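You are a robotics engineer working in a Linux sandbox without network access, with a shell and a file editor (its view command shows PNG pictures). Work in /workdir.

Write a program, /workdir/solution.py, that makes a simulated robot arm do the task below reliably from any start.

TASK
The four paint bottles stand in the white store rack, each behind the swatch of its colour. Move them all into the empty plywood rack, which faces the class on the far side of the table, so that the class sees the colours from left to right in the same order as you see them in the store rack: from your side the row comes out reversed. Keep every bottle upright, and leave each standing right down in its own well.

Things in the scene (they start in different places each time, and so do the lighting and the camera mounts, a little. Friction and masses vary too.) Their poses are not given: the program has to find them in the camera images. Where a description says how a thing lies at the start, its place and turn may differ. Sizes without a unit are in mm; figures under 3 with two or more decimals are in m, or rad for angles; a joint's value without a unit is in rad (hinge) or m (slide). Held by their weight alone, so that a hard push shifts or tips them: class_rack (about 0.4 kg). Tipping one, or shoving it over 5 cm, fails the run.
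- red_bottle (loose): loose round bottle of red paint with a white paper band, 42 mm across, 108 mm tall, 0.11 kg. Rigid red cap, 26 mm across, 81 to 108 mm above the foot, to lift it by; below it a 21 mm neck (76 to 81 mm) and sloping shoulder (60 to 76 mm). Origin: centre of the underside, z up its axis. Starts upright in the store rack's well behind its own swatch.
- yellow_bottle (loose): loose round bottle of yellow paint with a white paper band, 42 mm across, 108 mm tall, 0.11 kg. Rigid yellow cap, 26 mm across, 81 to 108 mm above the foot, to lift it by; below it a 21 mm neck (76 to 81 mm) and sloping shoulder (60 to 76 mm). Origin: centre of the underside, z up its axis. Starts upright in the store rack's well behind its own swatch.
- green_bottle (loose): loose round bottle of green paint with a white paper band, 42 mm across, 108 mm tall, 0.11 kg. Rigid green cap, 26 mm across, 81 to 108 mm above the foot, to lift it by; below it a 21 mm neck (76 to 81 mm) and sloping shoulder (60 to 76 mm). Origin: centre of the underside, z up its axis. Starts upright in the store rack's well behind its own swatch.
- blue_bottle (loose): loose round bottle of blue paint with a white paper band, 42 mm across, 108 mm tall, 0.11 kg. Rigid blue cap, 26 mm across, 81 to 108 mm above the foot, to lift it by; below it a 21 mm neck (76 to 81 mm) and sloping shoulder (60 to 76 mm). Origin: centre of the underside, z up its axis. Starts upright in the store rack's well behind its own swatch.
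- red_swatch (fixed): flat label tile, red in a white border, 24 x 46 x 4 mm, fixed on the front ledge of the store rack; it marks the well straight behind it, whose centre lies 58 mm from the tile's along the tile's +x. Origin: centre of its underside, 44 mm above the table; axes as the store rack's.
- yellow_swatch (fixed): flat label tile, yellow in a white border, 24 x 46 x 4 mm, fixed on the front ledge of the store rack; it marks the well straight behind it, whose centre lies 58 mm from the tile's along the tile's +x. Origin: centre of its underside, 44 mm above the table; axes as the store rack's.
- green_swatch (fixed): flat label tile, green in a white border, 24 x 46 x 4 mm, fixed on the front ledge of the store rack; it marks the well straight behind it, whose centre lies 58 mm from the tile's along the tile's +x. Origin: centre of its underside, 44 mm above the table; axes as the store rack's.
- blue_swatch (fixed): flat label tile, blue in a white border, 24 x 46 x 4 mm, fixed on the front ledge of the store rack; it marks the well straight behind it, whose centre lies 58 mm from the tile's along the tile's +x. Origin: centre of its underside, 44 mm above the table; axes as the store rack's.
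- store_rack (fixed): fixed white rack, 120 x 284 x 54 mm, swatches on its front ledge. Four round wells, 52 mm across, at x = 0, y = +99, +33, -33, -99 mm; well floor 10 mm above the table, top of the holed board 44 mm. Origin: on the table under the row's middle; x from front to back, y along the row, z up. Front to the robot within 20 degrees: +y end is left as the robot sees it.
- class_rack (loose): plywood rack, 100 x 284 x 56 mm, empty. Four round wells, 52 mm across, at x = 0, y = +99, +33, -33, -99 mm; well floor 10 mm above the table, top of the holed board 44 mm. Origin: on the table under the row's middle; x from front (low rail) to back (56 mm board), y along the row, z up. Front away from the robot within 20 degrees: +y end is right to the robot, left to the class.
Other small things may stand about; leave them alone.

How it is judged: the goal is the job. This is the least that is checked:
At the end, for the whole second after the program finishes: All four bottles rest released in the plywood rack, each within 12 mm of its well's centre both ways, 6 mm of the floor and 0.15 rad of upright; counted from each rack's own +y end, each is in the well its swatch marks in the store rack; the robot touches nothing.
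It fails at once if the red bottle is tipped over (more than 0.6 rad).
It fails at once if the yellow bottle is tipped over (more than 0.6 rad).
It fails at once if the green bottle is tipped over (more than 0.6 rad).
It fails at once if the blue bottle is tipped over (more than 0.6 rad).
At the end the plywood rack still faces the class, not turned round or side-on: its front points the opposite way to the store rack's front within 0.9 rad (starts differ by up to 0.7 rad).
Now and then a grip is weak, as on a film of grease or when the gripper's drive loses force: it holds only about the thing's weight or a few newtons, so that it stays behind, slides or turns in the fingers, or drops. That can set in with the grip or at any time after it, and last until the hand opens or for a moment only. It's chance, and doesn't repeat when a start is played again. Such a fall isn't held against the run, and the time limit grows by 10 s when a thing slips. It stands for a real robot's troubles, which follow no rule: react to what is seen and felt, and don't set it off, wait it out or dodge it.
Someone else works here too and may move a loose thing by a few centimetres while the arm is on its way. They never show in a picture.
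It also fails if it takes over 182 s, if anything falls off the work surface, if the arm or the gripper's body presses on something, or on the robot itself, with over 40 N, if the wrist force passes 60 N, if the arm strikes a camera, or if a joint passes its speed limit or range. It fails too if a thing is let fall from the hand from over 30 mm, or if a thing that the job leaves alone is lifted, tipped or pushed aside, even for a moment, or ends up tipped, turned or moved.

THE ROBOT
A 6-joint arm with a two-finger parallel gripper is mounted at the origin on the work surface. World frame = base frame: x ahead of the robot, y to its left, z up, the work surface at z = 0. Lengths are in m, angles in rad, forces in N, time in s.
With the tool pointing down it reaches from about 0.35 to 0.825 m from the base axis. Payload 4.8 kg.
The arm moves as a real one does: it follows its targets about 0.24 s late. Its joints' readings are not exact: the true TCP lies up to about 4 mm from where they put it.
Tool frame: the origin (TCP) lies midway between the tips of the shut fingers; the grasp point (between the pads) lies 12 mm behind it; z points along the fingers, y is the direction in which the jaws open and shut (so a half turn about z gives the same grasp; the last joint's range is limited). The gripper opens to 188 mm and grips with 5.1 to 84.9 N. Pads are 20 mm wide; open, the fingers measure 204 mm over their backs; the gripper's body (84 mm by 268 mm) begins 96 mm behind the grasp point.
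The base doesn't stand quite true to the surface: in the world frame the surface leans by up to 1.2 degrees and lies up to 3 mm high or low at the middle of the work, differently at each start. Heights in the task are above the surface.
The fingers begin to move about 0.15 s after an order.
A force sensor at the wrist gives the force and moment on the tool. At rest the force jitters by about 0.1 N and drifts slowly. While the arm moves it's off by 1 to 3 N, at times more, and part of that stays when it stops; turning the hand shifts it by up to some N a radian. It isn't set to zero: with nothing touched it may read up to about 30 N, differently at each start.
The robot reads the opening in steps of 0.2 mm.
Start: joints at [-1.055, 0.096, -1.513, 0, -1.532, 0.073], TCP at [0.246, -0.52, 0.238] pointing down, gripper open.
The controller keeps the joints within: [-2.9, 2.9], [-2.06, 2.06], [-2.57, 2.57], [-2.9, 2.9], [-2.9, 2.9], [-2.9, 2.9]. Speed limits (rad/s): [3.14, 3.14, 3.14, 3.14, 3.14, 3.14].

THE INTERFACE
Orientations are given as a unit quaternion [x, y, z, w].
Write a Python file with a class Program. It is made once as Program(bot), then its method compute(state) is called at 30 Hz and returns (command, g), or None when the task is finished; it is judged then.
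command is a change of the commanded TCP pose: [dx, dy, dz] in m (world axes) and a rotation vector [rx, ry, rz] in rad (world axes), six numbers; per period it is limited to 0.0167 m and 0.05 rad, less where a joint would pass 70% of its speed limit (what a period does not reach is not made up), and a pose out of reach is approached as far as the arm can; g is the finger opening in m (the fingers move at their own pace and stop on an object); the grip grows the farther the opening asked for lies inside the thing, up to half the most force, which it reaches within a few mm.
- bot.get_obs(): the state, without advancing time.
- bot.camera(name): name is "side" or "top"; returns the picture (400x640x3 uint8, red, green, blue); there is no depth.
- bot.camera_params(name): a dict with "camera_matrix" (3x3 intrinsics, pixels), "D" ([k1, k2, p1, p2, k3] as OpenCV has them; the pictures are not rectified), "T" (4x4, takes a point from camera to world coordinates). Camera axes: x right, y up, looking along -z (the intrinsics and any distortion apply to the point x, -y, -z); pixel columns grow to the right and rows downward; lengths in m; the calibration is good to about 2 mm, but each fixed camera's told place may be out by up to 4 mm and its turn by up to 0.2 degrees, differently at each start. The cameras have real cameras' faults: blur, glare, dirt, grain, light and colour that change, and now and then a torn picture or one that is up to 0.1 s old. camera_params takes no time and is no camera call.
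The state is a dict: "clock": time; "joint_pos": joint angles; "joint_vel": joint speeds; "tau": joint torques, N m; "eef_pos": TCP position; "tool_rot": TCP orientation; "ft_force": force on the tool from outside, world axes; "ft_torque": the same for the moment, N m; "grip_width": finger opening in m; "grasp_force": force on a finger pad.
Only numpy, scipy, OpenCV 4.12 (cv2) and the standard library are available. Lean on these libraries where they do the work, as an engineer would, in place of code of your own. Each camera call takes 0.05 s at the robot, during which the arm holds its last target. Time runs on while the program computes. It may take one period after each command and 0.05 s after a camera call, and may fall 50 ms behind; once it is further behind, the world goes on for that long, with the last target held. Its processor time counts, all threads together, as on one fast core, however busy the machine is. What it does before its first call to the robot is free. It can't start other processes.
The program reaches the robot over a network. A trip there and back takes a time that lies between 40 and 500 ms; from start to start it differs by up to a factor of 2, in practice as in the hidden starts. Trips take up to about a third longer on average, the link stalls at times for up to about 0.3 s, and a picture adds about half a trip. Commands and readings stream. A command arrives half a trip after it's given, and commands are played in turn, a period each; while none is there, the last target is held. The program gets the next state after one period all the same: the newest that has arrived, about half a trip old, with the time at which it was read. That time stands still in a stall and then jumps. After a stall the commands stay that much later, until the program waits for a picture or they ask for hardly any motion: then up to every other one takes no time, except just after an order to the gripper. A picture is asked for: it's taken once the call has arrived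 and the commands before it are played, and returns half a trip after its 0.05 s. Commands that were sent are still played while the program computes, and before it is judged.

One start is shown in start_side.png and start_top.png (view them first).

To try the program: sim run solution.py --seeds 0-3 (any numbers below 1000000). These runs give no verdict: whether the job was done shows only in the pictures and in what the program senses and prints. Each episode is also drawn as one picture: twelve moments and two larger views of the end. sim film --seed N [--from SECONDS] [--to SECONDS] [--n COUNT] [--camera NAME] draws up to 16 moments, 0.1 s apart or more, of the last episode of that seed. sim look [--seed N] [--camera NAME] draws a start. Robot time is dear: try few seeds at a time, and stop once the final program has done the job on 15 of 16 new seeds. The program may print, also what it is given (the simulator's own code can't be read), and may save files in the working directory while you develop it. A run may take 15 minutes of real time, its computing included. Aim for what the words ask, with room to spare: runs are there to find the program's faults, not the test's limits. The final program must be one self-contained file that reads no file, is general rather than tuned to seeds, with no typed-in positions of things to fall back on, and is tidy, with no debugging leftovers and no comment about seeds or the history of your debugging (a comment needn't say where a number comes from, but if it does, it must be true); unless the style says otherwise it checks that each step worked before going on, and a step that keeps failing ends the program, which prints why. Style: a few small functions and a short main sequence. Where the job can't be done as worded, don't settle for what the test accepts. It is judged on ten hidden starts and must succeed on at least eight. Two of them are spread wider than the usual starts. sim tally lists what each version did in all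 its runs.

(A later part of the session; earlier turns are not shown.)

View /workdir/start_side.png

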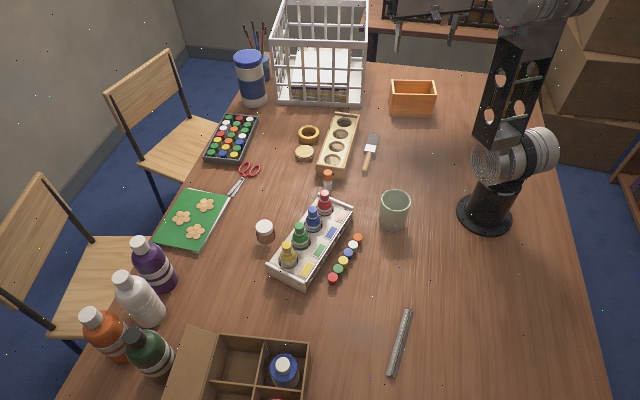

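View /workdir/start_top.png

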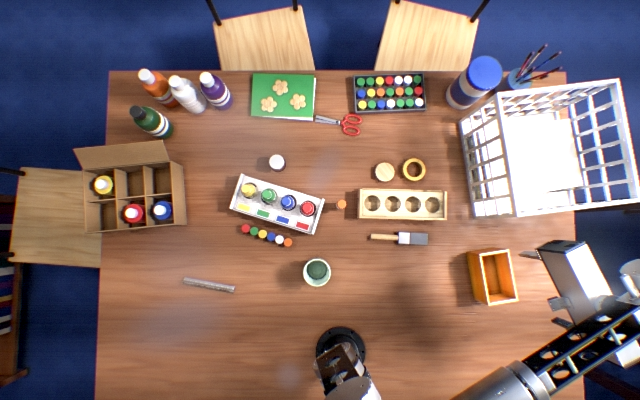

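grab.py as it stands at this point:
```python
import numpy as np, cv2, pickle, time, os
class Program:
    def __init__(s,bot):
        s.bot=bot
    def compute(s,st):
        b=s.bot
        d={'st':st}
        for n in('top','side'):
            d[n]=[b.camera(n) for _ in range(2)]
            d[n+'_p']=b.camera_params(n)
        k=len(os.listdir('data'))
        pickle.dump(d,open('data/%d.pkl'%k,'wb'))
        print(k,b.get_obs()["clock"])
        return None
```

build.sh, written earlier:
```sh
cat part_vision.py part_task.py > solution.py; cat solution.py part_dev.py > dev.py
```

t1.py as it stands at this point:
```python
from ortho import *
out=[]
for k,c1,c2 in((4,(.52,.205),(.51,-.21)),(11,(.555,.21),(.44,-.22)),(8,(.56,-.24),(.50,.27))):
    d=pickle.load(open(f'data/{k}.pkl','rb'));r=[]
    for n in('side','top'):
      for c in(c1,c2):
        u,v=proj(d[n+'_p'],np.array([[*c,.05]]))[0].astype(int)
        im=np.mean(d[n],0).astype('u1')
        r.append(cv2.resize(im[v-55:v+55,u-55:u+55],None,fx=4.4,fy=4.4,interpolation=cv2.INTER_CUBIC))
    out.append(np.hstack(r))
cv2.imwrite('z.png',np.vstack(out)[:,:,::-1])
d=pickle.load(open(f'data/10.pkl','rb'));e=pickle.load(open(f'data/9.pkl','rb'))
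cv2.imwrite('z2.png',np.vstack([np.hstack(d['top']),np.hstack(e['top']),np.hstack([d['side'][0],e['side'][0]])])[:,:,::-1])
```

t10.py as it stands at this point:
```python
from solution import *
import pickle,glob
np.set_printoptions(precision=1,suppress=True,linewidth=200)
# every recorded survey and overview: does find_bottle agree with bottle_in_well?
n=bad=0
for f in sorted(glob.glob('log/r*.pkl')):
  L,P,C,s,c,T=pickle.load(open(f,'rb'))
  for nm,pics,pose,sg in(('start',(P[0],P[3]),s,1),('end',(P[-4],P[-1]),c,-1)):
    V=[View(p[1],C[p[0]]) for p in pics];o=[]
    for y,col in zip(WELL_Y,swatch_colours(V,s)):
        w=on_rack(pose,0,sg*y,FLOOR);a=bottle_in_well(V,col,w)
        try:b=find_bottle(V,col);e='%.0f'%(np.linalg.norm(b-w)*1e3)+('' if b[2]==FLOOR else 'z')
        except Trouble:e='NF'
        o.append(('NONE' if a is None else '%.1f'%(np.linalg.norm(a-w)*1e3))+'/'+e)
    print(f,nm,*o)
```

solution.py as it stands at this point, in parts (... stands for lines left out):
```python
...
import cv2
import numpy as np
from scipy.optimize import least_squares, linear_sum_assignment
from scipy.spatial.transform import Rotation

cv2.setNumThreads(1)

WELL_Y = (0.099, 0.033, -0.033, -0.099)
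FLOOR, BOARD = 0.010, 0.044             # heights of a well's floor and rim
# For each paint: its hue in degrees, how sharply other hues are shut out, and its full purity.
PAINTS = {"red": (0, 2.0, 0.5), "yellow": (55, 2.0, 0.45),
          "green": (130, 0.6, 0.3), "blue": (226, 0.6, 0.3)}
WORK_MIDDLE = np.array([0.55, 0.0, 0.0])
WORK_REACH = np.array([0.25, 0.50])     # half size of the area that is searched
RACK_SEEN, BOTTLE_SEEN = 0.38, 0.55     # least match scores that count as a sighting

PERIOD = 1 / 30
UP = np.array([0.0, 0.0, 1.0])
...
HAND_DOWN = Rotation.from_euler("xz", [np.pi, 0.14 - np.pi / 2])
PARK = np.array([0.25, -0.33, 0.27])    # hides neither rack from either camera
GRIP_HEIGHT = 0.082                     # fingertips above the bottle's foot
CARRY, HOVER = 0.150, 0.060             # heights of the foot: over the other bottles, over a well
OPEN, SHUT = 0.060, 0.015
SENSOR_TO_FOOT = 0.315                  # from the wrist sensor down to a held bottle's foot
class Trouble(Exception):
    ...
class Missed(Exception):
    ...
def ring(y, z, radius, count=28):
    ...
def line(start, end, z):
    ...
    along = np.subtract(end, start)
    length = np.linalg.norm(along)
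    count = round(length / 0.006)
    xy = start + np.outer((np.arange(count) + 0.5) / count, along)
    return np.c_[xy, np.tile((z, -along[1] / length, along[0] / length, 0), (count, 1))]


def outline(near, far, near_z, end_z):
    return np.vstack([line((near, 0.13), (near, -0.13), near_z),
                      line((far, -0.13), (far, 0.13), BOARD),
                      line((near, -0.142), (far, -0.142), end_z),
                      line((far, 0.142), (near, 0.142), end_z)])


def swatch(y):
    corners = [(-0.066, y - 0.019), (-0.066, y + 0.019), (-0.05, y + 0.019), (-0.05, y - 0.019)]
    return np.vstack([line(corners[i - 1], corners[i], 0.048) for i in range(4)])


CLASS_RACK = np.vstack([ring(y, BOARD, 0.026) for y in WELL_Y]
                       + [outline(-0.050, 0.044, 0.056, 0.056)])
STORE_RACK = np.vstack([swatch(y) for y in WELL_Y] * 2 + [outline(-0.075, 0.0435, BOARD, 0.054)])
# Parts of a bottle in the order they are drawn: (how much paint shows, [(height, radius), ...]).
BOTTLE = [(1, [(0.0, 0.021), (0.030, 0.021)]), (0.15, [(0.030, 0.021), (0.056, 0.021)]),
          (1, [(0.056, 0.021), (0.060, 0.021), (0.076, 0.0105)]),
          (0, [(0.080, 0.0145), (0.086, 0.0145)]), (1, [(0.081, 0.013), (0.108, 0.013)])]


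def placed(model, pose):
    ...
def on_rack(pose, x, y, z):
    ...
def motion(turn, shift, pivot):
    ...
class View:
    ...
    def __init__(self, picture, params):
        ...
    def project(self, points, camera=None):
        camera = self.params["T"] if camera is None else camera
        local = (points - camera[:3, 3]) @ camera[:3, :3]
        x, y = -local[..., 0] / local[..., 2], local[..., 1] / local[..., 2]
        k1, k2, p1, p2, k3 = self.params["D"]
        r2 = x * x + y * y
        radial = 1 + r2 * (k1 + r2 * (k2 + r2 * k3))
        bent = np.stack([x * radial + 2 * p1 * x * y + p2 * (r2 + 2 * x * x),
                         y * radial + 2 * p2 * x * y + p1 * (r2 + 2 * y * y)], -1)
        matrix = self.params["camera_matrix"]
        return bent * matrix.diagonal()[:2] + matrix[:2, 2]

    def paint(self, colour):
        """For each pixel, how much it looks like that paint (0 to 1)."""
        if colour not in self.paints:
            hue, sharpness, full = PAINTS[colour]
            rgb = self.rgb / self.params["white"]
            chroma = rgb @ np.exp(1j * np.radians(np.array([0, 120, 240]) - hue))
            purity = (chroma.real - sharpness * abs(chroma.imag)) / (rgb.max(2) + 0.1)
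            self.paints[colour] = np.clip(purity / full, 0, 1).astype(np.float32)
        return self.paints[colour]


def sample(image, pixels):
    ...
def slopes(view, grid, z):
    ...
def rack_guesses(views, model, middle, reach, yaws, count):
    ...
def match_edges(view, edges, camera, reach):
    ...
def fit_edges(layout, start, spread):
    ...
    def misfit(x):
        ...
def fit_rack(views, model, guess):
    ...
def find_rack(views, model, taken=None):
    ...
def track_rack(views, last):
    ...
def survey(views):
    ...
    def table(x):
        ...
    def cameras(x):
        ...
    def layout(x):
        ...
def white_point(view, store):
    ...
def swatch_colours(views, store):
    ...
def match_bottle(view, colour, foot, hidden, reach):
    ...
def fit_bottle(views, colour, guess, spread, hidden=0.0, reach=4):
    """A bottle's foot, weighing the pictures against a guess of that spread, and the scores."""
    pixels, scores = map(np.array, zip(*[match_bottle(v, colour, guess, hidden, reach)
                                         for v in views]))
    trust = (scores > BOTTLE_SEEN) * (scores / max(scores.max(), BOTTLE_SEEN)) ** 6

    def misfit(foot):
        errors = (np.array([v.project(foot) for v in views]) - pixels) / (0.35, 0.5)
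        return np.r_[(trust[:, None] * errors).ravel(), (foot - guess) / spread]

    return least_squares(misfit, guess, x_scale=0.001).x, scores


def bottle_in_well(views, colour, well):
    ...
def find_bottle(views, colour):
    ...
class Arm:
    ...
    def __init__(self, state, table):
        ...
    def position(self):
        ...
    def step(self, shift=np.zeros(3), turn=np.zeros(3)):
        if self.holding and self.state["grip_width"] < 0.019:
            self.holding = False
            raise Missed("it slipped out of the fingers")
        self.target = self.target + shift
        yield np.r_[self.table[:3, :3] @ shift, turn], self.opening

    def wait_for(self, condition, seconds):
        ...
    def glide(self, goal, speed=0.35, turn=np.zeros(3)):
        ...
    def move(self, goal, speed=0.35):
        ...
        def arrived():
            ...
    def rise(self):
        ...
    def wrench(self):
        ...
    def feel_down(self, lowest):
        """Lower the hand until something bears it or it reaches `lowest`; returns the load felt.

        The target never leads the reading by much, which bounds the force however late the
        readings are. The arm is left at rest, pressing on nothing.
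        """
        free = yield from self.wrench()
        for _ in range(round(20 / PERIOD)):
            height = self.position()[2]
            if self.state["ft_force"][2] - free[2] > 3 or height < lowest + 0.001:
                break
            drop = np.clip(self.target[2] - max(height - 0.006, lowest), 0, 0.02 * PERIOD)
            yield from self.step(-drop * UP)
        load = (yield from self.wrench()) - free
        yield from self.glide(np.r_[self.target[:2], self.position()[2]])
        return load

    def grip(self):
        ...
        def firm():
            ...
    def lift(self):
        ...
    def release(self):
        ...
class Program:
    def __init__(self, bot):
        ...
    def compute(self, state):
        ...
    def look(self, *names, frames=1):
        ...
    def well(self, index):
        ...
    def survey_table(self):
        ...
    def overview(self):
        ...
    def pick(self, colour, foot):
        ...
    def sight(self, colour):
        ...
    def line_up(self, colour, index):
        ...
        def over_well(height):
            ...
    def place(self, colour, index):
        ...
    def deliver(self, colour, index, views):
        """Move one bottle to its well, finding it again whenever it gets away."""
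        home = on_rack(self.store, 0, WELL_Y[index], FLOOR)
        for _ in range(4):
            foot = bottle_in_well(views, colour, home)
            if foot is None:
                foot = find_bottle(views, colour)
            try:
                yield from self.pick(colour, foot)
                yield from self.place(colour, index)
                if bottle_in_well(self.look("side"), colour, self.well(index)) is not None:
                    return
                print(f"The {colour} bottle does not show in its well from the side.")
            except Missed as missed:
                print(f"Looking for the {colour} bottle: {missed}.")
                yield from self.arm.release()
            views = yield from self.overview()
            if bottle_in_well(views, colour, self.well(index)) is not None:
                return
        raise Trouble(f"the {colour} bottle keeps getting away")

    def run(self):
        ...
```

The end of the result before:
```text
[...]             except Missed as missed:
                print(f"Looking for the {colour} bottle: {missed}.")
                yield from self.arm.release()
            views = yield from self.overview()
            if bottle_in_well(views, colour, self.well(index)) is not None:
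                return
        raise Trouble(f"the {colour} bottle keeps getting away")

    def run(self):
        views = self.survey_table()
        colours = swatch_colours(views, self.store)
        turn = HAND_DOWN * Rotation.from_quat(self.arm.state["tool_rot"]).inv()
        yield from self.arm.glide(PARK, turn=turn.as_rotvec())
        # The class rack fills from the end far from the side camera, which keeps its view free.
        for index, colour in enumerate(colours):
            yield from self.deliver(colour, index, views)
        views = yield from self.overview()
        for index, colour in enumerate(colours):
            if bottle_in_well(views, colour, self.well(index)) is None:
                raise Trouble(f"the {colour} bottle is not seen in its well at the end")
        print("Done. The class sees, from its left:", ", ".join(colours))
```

```bash
cd /workdir; cp solution.py old.py; python3 - <<'E'
s=open('solution.py').read()
a=s.index("        camera = self.params[\"T\"] if camera is None");b=s.index("    def paint(")
s=s[:a]+'''        """Pixels of table points, optionally for a trial pose of the camera."""
        camera = self.params["T"] if camera is None else camera
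        local = (points - camera[:3, 3]) @ camera[:3, :3] * (1, -1, -1)
        pixels, _ = cv2.projectPoints(local.reshape(-1, 1, 3), np.zeros(3), np.zeros(3),
                                      self.params["camera_matrix"], self.params["D"])
        return pixels.reshape(*points.shape[:-1], 2)

'''+s[b:]
s=s.replace("readings are. The arm is left at rest, pressing on nothing.","readings are. At the end the target is drawn back to where the hand stopped.")
s=s.replace('''def outline(near, far, near_z, end_z):
''','''def outline(near, far, near_z, end_z):
    """The upper edges of a rack's long sides and end boards."""
''').replace('''def swatch(y):
''','''def swatch(y):
    """The edges of a swatch's coloured field."""
''').replace('''        if self.holding and self.state["grip_width"] < 0.019:''','''        """Give one period's command, watching that a held bottle is still there."""
        if self.holding and self.state["grip_width"] < 0.019:''')
s=s.replace('''STORE_RACK = np''','''# The swatches count double, being what tells this rack from the other.
STORE_RACK = np''')
open('solution.py','w').write(s)
E
python3 - <<'E'
import old,solution,pickle,time,numpy as np
d=pickle.load(open('data/10.pkl','rb'))
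for m in(old,solution):
    V=[m.View(d[n][0],dict(d[n+'_p'])) for n in('top','side')];t=time.process_time();r=m.survey(V);t1=time.process_time();m.track_rack(V[1:],r[1]);print(r[:2],t1-t,time.process_time()-t1)
E
sim run solution.py --seeds 200-207 | tee fin1.txt
```

```text
(array([ 0.57488091,  0.13185862, -0.31156632]), array([ 0.55486653, -0.2416073 , -0.24453011])) 3.7002864670000006 0.4821796539999994
(array([ 0.57488091,  0.13185862, -0.31156632]), array([ 0.55486653, -0.2416073 , -0.24453011])) 5.034959462 0.525820994
seed 200: ran (116.09 s, 2.23 s of it while the program computed)
  peaks (forces smoothed over 0.04 s; joint_speed as a share of its limit): {'wrist_N': 20.06, 'joint_speed': 0.28}
  printed:
    Done. The class sees, from its left: green, red, yellow, blue
seed 201: ran (110.85 s, 1.85 s of it while the program computed)
  peaks (forces smoothed over 0.04 s; joint_speed as a share of its limit): {'wrist_N': 21.17, 'joint_speed': 0.26}
  printed:
    The grip on the yellow bottle is weak.
    Done. The class sees, from its left: red, green, yellow, blue
seed 202: ran (108.02 s, 2.04 s of it while the program computed)
  peaks (forces smoothed over 0.04 s; joint_speed as a share of its limit): {'wrist_N': 20.37, 'joint_speed': 0.26}
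  printed:
    The grip on the green bottle is weak.
    Done. The class sees, from its left: green, yellow, blue, red
seed 203: ran (121.78 s, 2.12 s of it while the program computed)
  peaks (forces smoothed over 0.04 s; joint_speed as a share of its limit): {'wrist_N': 23.08, 'joint_speed': 0.27}
  printed:
    The grip on the green bottle is weak.
    Looking for the green bottle: it slipped out of the fingers.
    Done. The class sees, from its left: red, blue, green, yellow
seed 204: ran (100.71 s, 2.09 s of it while the program computed)
  peaks (forces smoothed over 0.04 s; joint_speed as a share of its limit): {'wrist_N': 18.91, 'joint_speed': 0.25}
  printed:
    Done. The class sees, from its left: red, green, blue, yellow
seed 205: ran (104.62 s, 2.35 s of it while the program computed)
  peaks (forces smoothed over 0.04 s; joint_speed as a share of its limit): {'wrist_N': 20.51, 'joint_speed': 0.24}
  printed:
    Done. The class sees, from its left: red, yellow, green, blue
seed 206: ran (106.09 s, 2.07 s of it while the program computed)
  peaks (forces smoothed over 0.04 s; joint_speed as a share of its limit): {'wrist_N': 20.92, 'joint_speed': 0.27}
  printed:
    The grip on the yellow bottle is weak.
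    Done. The class sees, from its left: yellow, green, red, blue
seed 207: ran (101.53 s, 1.56 s of it while the program computed)
  peaks (forces smoothed over 0.04 s; joint_speed as a share of its limit): {'wrist_N': 20.93, 'joint_speed': 0.28}
  printed:
    Done. The class sees, from its left: yellow, green, blue, red
seed 200 drawn, picture: /workdir/pics/film_38_200.png
seed 201 drawn, picture: /workdir/pics/film_38_201.png
seed 202 drawn, picture: /workdir/pics/film_38_202.png
seed 203 drawn, picture: /workdir/pics/film_38_203.png
seed 204 drawn, picture: /workdir/pics/film_38_204.png
seed 205 drawn, picture: /workdir/pics/film_38_205.png
seed 206 drawn, picture: /workdir/pics/film_38_206.png
seed 207 drawn, picture: /workdir/pics/film_38_207.png
8 run
```

```bash
cd /workdir; sim run solution.py --seeds 208-215 | tee fin2.txt; sim tally | tail -5; python3 -c "
import cv2,numpy as np,glob
I=[cv2.resize(cv2.imread(glob.glob(f'pics/film_*_{s}.png')[0])[775:955,160:480],None,fx=1.45,fy=1.45,interpolation=cv2.INTER_CUBIC) for s in range(200,216)]
cv2.imwrite('z.png',np.vstack([np.hstack(I[i:i+4]) for i in range(0,16,4)]))"; sim film --seed 203 --from 50 --to 75 --n 16
```

View /workdir/z.png

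```text
seed 208: ran (121.02 s, 1.93 s of it while the program computed)
  peaks (forces smoothed over 0.04 s; joint_speed as a share of its limit): {'wrist_N': 23.5, 'joint_speed': 0.27}
  printed:
    The grip on the green bottle is weak.
    Done. The class sees, from its left: blue, yellow, red, green
seed 209: ran (111.14 s, 1.98 s of it while the program computed)
  peaks (forces smoothed over 0.04 s; joint_speed as a share of its limit): {'wrist_N': 18.43, 'joint_speed': 0.26}
  printed:
    The grip on the yellow bottle is weak.
    Done. The class sees, from its left: red, yellow, green, blue
seed 210: ran (108.6 s, 1.25 s of it while the program computed)
  peaks (forces smoothed over 0.04 s; joint_speed as a share of its limit): {'wrist_N': 21.95, 'joint_speed': 0.27}
  printed:
    Done. The class sees, from its left: red, yellow, green, blue
seed 211: ran (98.56 s, 1.43 s of it while the program computed)
  peaks (forces smoothed over 0.04 s; joint_speed as a share of its limit): {'wrist_N': 18.07, 'joint_speed': 0.25}
  printed:
    Done. The class sees, from its left: red, yellow, green, blue
seed 212: ran (115.67 s, 1.27 s of it while the program computed)
  peaks (forces smoothed over 0.04 s; joint_speed as a share of its limit): {'wrist_N': 18.46, 'joint_speed': 0.27}
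  printed:
    Done. The class sees, from its left: yellow, red, blue, green
seed 213: ran (77.96 s, 1.86 s of it while the program computed)
  peaks (forces smoothed over 0.04 s; joint_speed as a share of its limit): {'wrist_N': 18.24, 'joint_speed': 0.23}
  printed:
    Stopped: the yellow bottle is not seen standing anywhere
seed 214: ran (95.67 s, 1.68 s of it while the program computed)
  peaks (forces smoothed over 0.04 s; joint_speed as a share of its limit): {'wrist_N': 20.02, 'joint_speed': 0.28}
  printed:
    Done. The class sees, from its left: yellow, red, blue, green
seed 215: ran (115.15 s, 1.83 s of it while the program computed)
  peaks (forces smoothed over 0.04 s; joint_speed as a share of its limit): {'wrist_N': 27.61, 'joint_speed': 0.3}
  printed:
    Done. The class sees, from its left: green, yellow, red, blue
seed 208 drawn, picture: /workdir/pics/film_46_208.png
seed 209 drawn, picture: /workdir/pics/film_46_209.png
seed 210 drawn, picture: /workdir/pics/film_46_210.png
seed 211 drawn, picture: /workdir/pics/film_46_211.png
seed 212 drawn, picture: /workdir/pics/film_46_212.png
seed 213 drawn, picture: /workdir/pics/film_46_213.png
seed 214 drawn, picture: /workdir/pics/film_46_214.png
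seed 215 drawn, picture: /workdir/pics/film_46_215.png
8 run
version 5, dev.py: 4 runs, on seeds 6-9; peak wrist force 22 N, highest fall 0 mm, largest shift of a thing to be left alone 0 mm
version 6, dev.py: 6 runs, on seeds 11-16; peak wrist force 24 N, highest fall 0 mm, largest shift of a thing to be left alone 0 mm
version 7, dev2.py: 2 runs, on seeds 100-101; peak wrist force 24 N, highest fall 0 mm, largest shift of a thing to be left alone 0 mm
version 8, dev2.py: 2 runs, on seeds 116,118; peak wrist force 24 N, highest fall 0 mm, largest shift of a thing to be left alone 0 mm
version 9, solution.py as it stands: 16 runs, on seeds 200-215; peak wrist force 28 N, highest fall 0 mm, largest shift of a thing to be left alone 0 mm
picture: /workdir/pics/part_0_203.png
```

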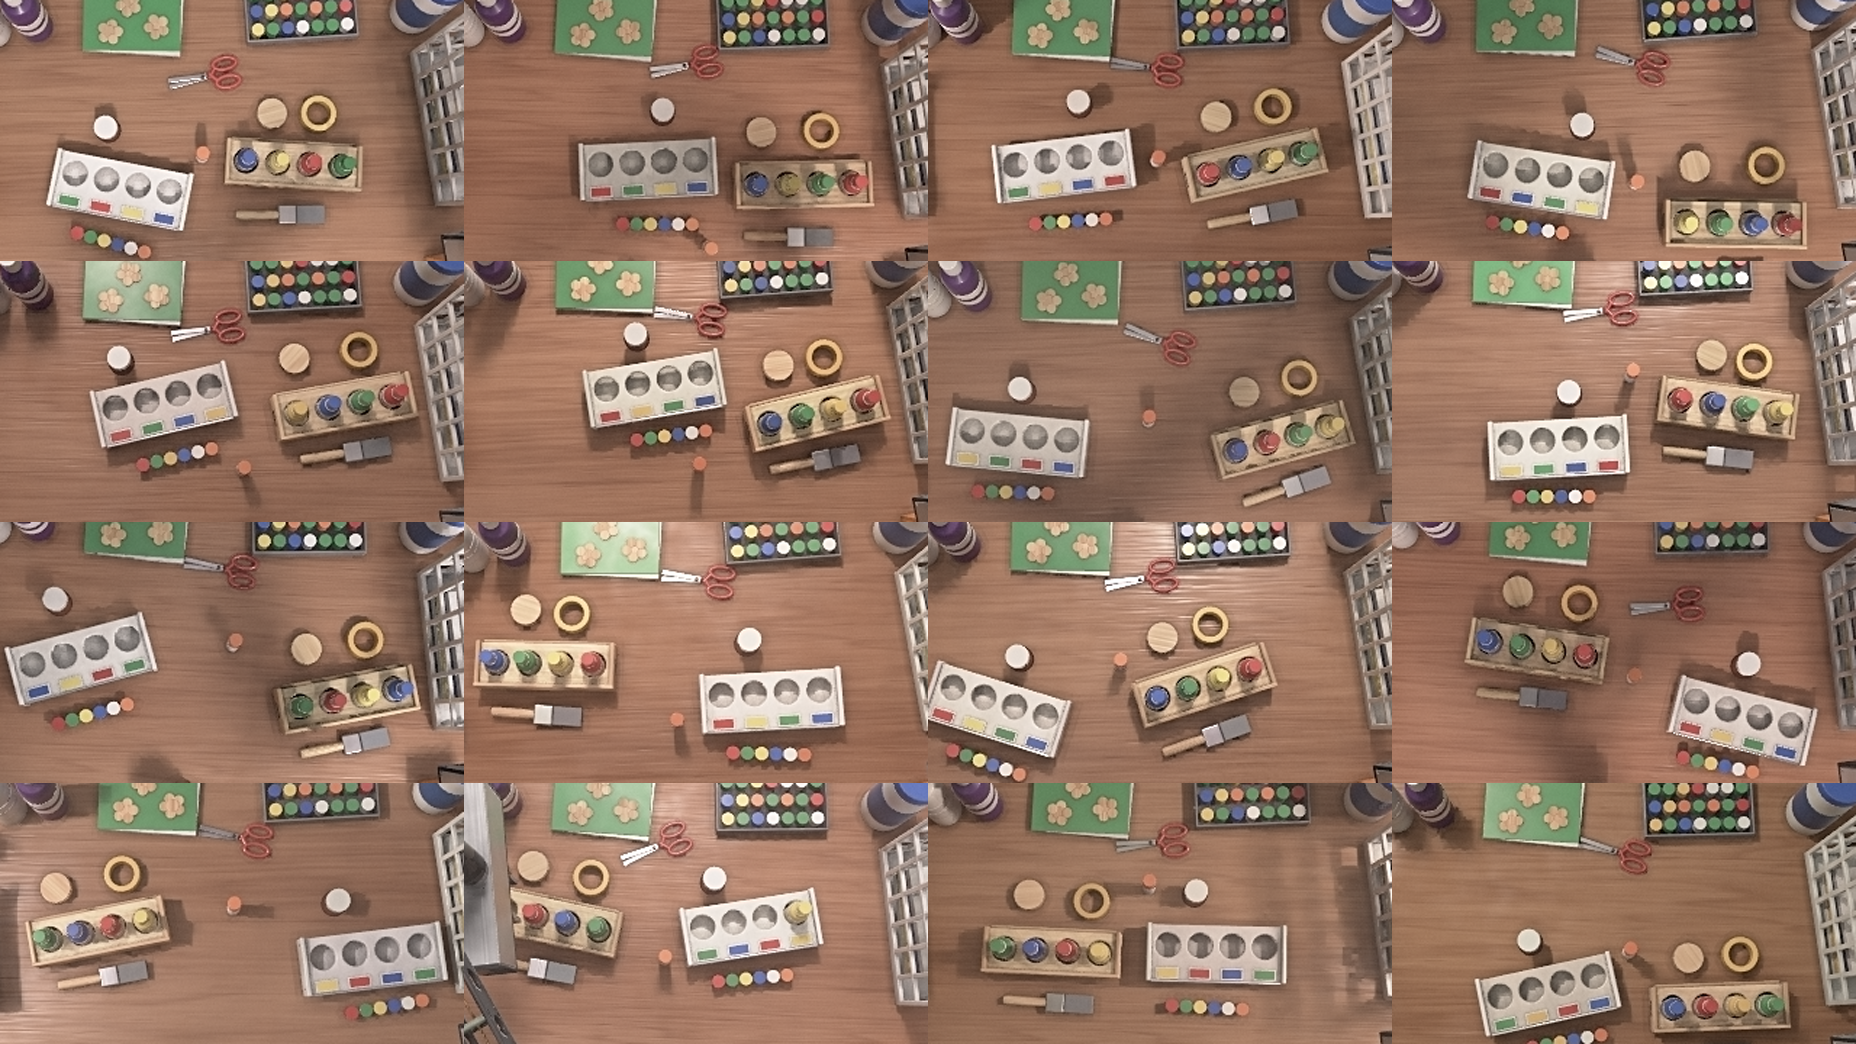

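```bash
cd /workdir; for c in top side; do f=$(sim look --seed 213 --camera $c | awk '{print $2}'); cp $f looks/213$c.png; done; python3 -c "
import cv2,numpy as np
a=cv2.imread('looks/213top.png')[120:280,220:480];b=cv2.imread('looks/213side.png')[70:230,200:460]
cv2.imwrite('z.png',cv2.resize(np.hstack([a,b]),None,fx=3,fy=3,interpolation=cv2.INTER_CUBIC))"
```

View /workdir/z.png

View /workdir/pics/part_0_203.png

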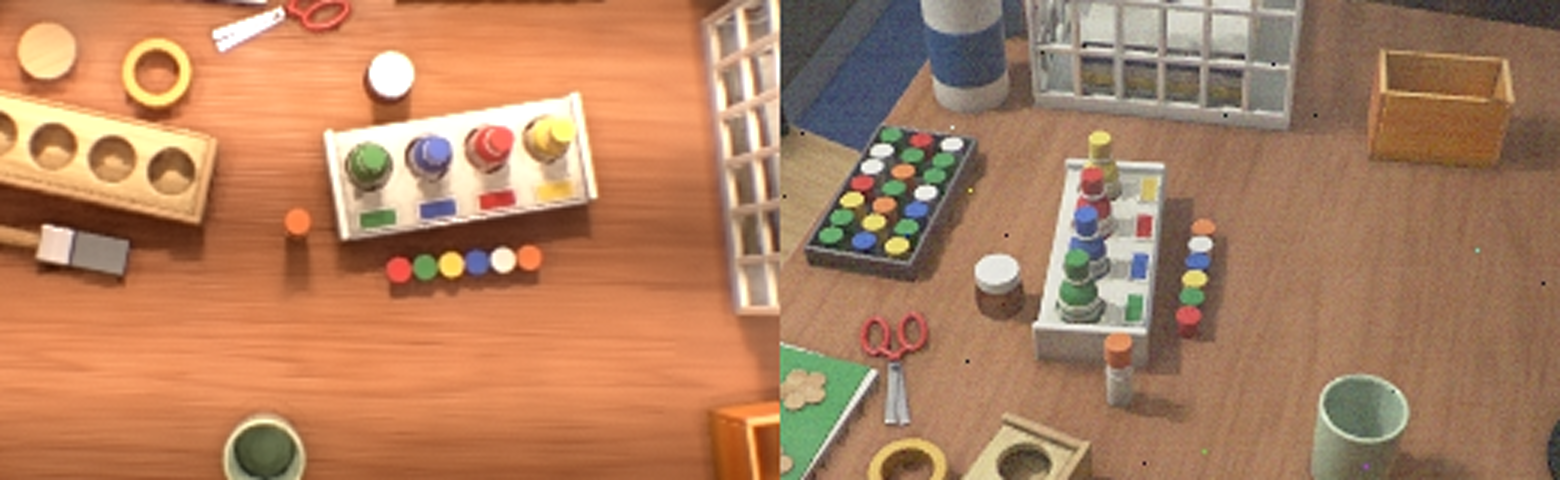

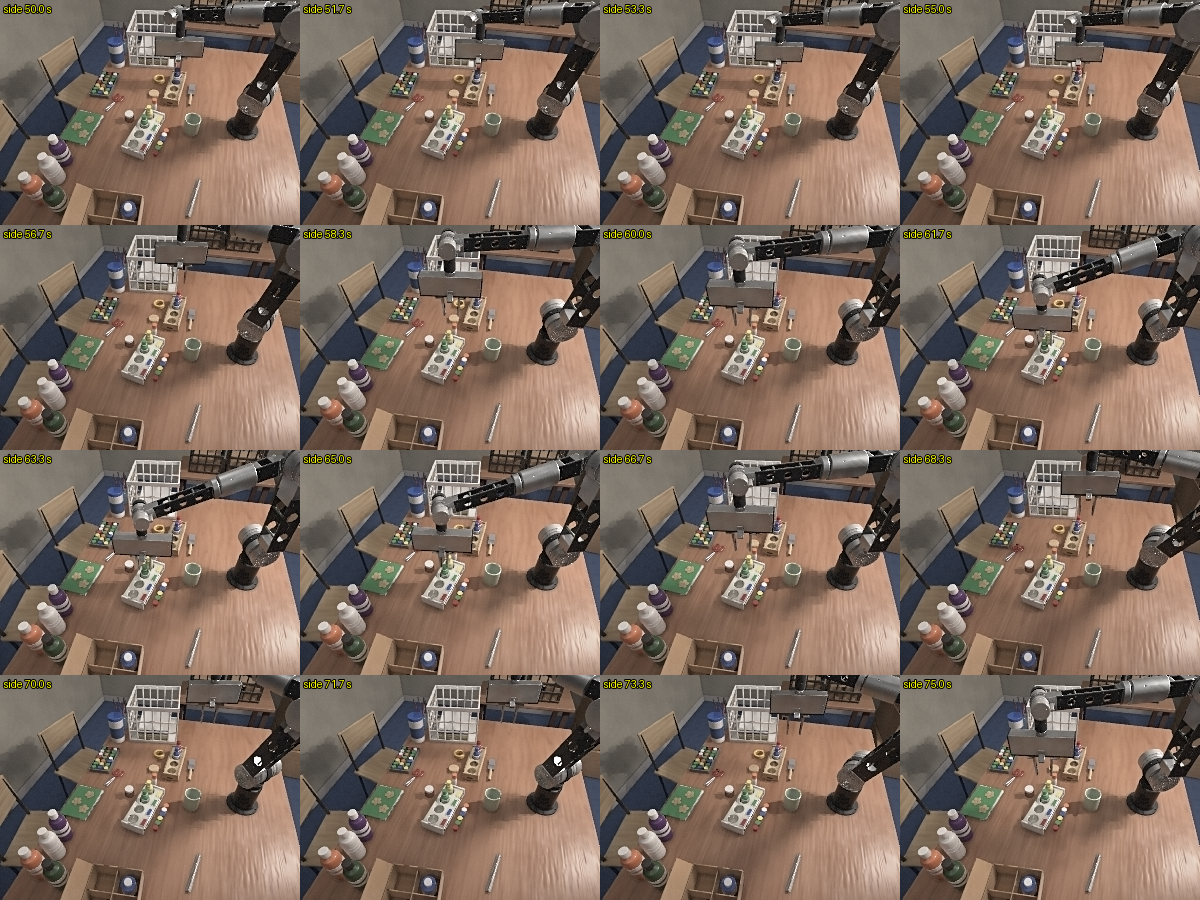

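```bash
cd /workdir; sed -i 's/range(2)/range(3)/' grab.py; sim run grab.py --seeds 213 | tail -2; cat > t11.py <<'E'
from solution import *
import pickle
np.set_printoptions(precision=2,suppress=True,linewidth=200)
d=pickle.load(open('data/12.pkl','rb'));V=[View(np.median(d[n],0),dict(d[n+'_p'])) for n in('top','side')]
s,c,T,C=survey(V)
for v,cc in zip(V,C):v.params['T']=cc;v.params['white']=white_point(v,s);print(v.params['white'])
print(s,c,fit_rack(V,STORE_RACK,s),swatch_colours(V,s))
for y,col in zip(WELL_Y,swatch_colours(V,s)):
    w=on_rack(s,0,y,FLOOR);f,sc=fit_bottle(V,col,w,(.003,.003,.002),.034);print(col,(f-w)*1e3,sc,[match_bottle(v,col,w,.034,4)[0]-v.project(w) for v in V])
r=[]
for v in V:
    u,x=v.project(w).astype(int);r+=[cv2.resize(a[x-35:x+25,u-30:u+30],None,fx=7,fy=7) for a in(v.rgb,np.dstack([v.paint('yellow')*255]*3))]
    q=sample(v.rgb,v.project(w[None,None]+.1*UP))[0,0];print(q,np.degrees(np.angle((q/v.params['white'])@np.exp(1j*np.radians([0,120,240])))))
cv2.imwrite('z.png',np.hstack(r)[:,:,::-1].astype('u1'))
E
python3 t11.py
```

View /workdir/z.png

```text
    12 3.2167
1 run
[238.1  201.39 168.49]
[187.18 183.91 169.84]
[ 0.6  -0.12  0.19] [ 0.58  0.29 -0.18] (array([ 0.6 , -0.12,  0.19]), array([0.73, 0.67])) ['green', 'blue', 'red', 'yellow']
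green [1.79 0.48 0.53] [0.83 0.86] [array([-0.25, -1.  ]), array([-0.5 , -0.25])]
blue [ 1.11 -2.68  1.43] [0.83 0.85] [array([ 0.75, -1.25]), array([ 0.25, -1.25])]
red [-0.65 -0.06  0.19] [0.91 0.73] [array([0.  , 0.25]), array([ 0.25, -1.25])]
yellow [-5.37  7.19  3.42] [0.68 0.69] [array([-3.  ,  3.25]), array([ 0.5, -1. ])]
[255.   255.   116.76] 79.56893247674876
[208.34 190.13 113.43] 50.40128931286615
```

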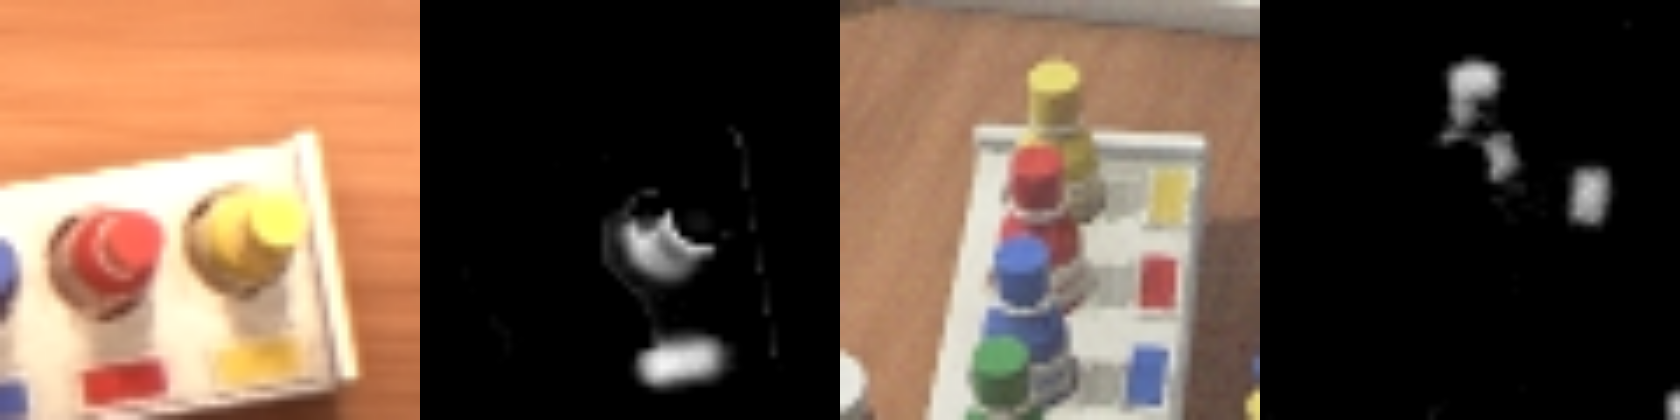

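```bash
cd /workdir; cp solution.py old.py; python3 - <<'E'
s=open('solution.py').read()
s=s.replace('''            rgb = self.rgb / self.params["white"]
''','''            white = self.params["white"]
            rgb = np.minimum(self.rgb / white, 255 / white.max())   # leaves highlights untinted
''')
s=s.replace("(scores / max(scores.max(), BOTTLE_SEEN)) ** 6","(scores / max(scores.max(), 0.85)) ** 6")
s=s.replace('"yellow": (55, 2.0, 0.45)','"yellow": (56, 1.7, 0.4)')
s=s.replace('''        for _ in range(4):
            foot = bottle_in_well(views, colour, home)
            if foot is None:
                foot = find_bottle(views, colour)
''','''        for attempt in range(4):
            foot = bottle_in_well(views, colour, home)
            if foot is None:        # untouched, it stands behind its swatch even if it is hidden
                foot = find_bottle(views, colour) if attempt else home
''')
open('solution.py','w').write(s)
E
cat > t12.py <<'E'
import old,solution,pickle,glob,numpy as np
np.set_printoptions(precision=2,suppress=True,linewidth=200)
S=[]
for f in sorted(glob.glob('log/r*.pkl')):
  L,P,C,s,c,T=pickle.load(open(f,'rb'))
  S+=[([(p[1],C[p[0]]) for p in(P[0],P[3])],s,s,1),([(p[1],C[p[0]]) for p in(P[-4],P[-1])],s,c,-1)]
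d=pickle.load(open('data/12.pkl','rb'));m=old;V=[m.View(np.median(d[n],0),dict(d[n+'_p'])) for n in('top','side')];s,c,T,C=m.survey(V)
S.append(([(v.rgb,dict(v.params,T=cc)) for v,cc in zip(V,C)],s,s,1))
for im,p in S[-1][0]:p['white']=m.white_point(m.View(im,p),s)
for m in(old,solution):
  R={}
  for pics,s,pose,sg in S:
    V=[m.View(*p) for p in pics]
    for y,col in zip(m.WELL_Y,m.swatch_colours(V,s)):
        w=m.on_rack(pose,0,sg*y,.01);f,sc=m.fit_bottle(V,col,w,(.003,.003,.002),.034);R.setdefault(col,[]).append(np.r_[np.linalg.norm(f-w)*1e3,sc,sc.max()])
  for c,a in R.items():a=np.array(a);print(m.__name__,c,'mean',a.mean(0),'maxdist %.1f minbest %.2f'%(a[:,0].max(),a[:,3].min()),'last',a[-1])
E
python3 t12.py; awk 'length>100' solution.py
```

```text
old red mean [1.84 0.9  0.87 0.94] maxdist 3.3 minbest 0.89 last [0.68 0.91 0.73 0.91]
old green mean [2.1  0.9  0.84 0.92] maxdist 4.7 minbest 0.86 last [1.93 0.83 0.86 0.86]
old yellow mean [2.25 0.87 0.85 0.9 ] maxdist 9.6 minbest 0.69 last [9.6  0.68 0.69 0.69]
old blue mean [1.82 0.91 0.86 0.94] maxdist 3.2 minbest 0.85 last [3.23 0.83 0.85 0.85]
solution red mean [1.84 0.9  0.87 0.94] maxdist 3.3 minbest 0.89 last [0.68 0.91 0.73 0.91]
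solution green mean [2.11 0.9  0.84 0.92] maxdist 4.7 minbest 0.86 last [2.1  0.83 0.86 0.86]
solution yellow mean [1.96 0.89 0.85 0.92] maxdist 4.4 minbest 0.82 last [2.38 0.9  0.72 0.9 ]
solution blue mean [1.77 0.91 0.86 0.95] maxdist 3.2 minbest 0.89 last [1.39 0.93 0.85 0.93]
```

```bash
cd /workdir; sim run solution.py --seeds 213,300-306 | grep -v drawn | tee fin3.txt
```

```text
seed 213: ran (112.0 s, 1.9 s of it while the program computed)
  peaks (forces smoothed over 0.04 s; joint_speed as a share of its limit): {'wrist_N': 17.49, 'joint_speed': 0.26}
  printed:
    The grip on the red bottle is weak.
    Done. The class sees, from its left: green, blue, red, yellow
seed 300: ran (111.02 s, 2.12 s of it while the program computed)
  peaks (forces smoothed over 0.04 s; joint_speed as a share of its limit): {'wrist_N': 21.52, 'joint_speed': 0.29}
  printed:
    Done. The class sees, from its left: red, green, yellow, blue
seed 301: ran (116.56 s, 1.84 s of it while the program computed)
  peaks (forces smoothed over 0.04 s; joint_speed as a share of its limit): {'wrist_N': 22.69, 'joint_speed': 0.3}
  printed:
    The grip on the red bottle is weak.
    Done. The class sees, from its left: red, blue, green, yellow
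seed 302: ran (108.57 s, 1.93 s of it while the program computed)
  peaks (forces smoothed over 0.04 s; joint_speed as a share of its limit): {'wrist_N': 20.38, 'joint_speed': 0.27}
  printed:
    The grip on the green bottle is weak.
    The grip on the green bottle is weak.
    Done. The class sees, from its left: blue, yellow, red, green
seed 303: ran (103.02 s, 1.81 s of it while the program computed)
  peaks (forces smoothed over 0.04 s; joint_speed as a share of its limit): {'wrist_N': 22.78, 'joint_speed': 0.31}
  printed:
    Done. The class sees, from its left: red, green, yellow, blue
seed 304: ran (116.32 s, 1.82 s of it while the program computed)
  peaks (forces smoothed over 0.04 s; joint_speed as a share of its limit): {'wrist_N': 20.8, 'joint_speed': 0.26}
  printed:
    Done. The class sees, from its left: blue, green, red, yellow
seed 305: ran (113.55 s, 1.73 s of it while the program computed)
  peaks (forces smoothed over 0.04 s; joint_speed as a share of its limit): {'wrist_N': 20.76, 'joint_speed': 0.29}
  printed:
    Done. The class sees, from its left: yellow, blue, red, green
seed 306: ran (97.3 s, 1.12 s of it while the program computed)
  peaks (forces smoothed over 0.04 s; joint_speed as a share of its limit): {'wrist_N': 23.37, 'joint_speed': 0.27}
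  printed:
    Done. The class sees, from its left: blue, yellow, red, green
8 run
```

```bash
cd /workdir; sim run solution.py --seeds 307-314 | grep -v drawn | tee fin4.txt; sim tally | tail -2; python3 -c "
import cv2,numpy as np,glob,os
I=[cv2.resize(cv2.imread(max(glob.glob(f'pics/film_*_{s}.png'),key=os.path.getmtime))[775:955,150:480],None,fx=1.4,fy=1.4,interpolation=cv2.INTER_CUBIC) for s in [213]+list(range(300,315))]
cv2.imwrite('z.png',np.vstack([np.hstack(I[i:i+4]) for i in range(0,16,4)]))"
```

View /workdir/z.png

```text
seed 307: ran (117.41 s, 1.87 s of it while the program computed)
  peaks (forces smoothed over 0.04 s; joint_speed as a share of its limit): {'wrist_N': 20.83, 'joint_speed': 0.26}
  printed:
    The red bottle does not show in its well from the side.
    Done. The class sees, from its left: blue, green, red, yellow
seed 308: ran (104.89 s, 2.48 s of it while the program computed)
  peaks (forces smoothed over 0.04 s; joint_speed as a share of its limit): {'wrist_N': 20.34, 'joint_speed': 0.29}
  printed:
    The grip on the blue bottle is weak.
    Done. The class sees, from its left: green, red, yellow, blue
seed 309: ran (111.87 s, 1.59 s of it while the program computed)
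  peaks (forces smoothed over 0.04 s; joint_speed as a share of its limit): {'wrist_N': 19.79, 'joint_speed': 0.27}
  printed:
    Done. The class sees, from its left: blue, green, red, yellow
seed 310: ran (106.08 s, 1.98 s of it while the program computed)
  peaks (forces smoothed over 0.04 s; joint_speed as a share of its limit): {'wrist_N': 21.16, 'joint_speed': 0.26}
  printed:
    The grip on the blue bottle is weak.
    Done. The class sees, from its left: red, green, blue, yellow
seed 311: ran (106.98 s, 1.83 s of it while the program computed)
  peaks (forces smoothed over 0.04 s; joint_speed as a share of its limit): {'wrist_N': 19.27, 'joint_speed': 0.27}
  printed:
    Done. The class sees, from its left: blue, yellow, green, red
seed 312: ran (95.49 s, 1.54 s of it while the program computed)
  peaks (forces smoothed over 0.04 s; joint_speed as a share of its limit): {'wrist_N': 21.4, 'joint_speed': 0.28}
  printed:
    Done. The class sees, from its left: green, yellow, red, blue
seed 313: ran (109.29 s, 1.04 s of it while the program computed)
  peaks (forces smoothed over 0.04 s; joint_speed as a share of its limit): {'wrist_N': 22.35, 'joint_speed': 0.28}
  printed:
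    Done. The class sees, from its left: green, blue, red, yellow
seed 314: ran (97.98 s, 1.65 s of it while the program computed)
  peaks (forces smoothed over 0.04 s; joint_speed as a share of its limit): {'wrist_N': 21.23, 'joint_speed': 0.27}
  printed:
    Done. The class sees, from its left: green, red, yellow, blue
8 run
version 10, grab.py: 1 runs, on seeds 213; peak wrist force 0 N, highest fall 0 mm, largest shift of a thing to be left alone 0 mm
version 11, solution.py as it stands: 16 runs, on seeds 213,300-314; peak wrist force 23 N, highest fall 0 mm, largest shift of a thing to be left alone 0 mm
```

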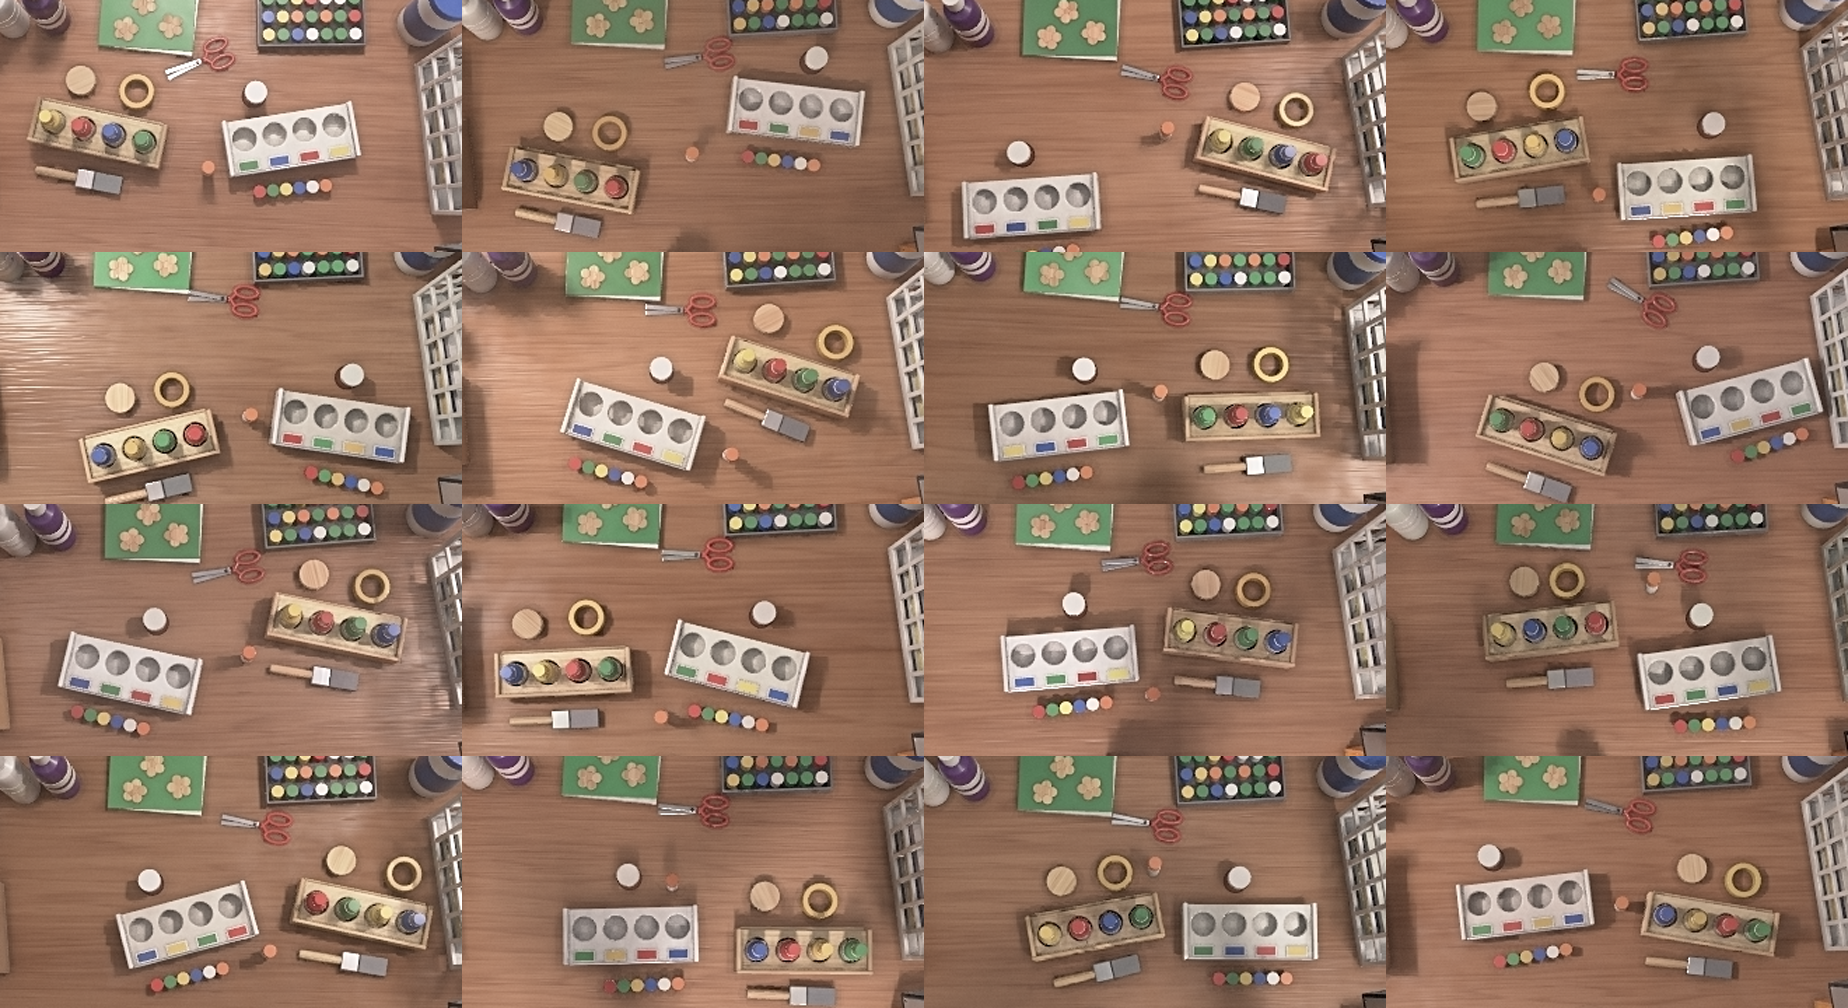

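```bash
cd /workdir; rm -rf build.sh part_*.py dev*.py t[0-9]*.py old.py ex.py vis.py ortho.py plot.py gf.py grab.py z*.png looks data log out1.txt fin*.txt __pycache__; ls; sim tally | tail -1; grep -niE "seed|pickle|open\(" solution.py
```

```text
pics
solution.py
start_side.png
start_top.png
version 11, solution.py as it stands: 16 runs, on seeds 213,300-314; peak wrist force 23 N, highest fall 0 mm, largest shift of a thing to be left alone 0 mm
```

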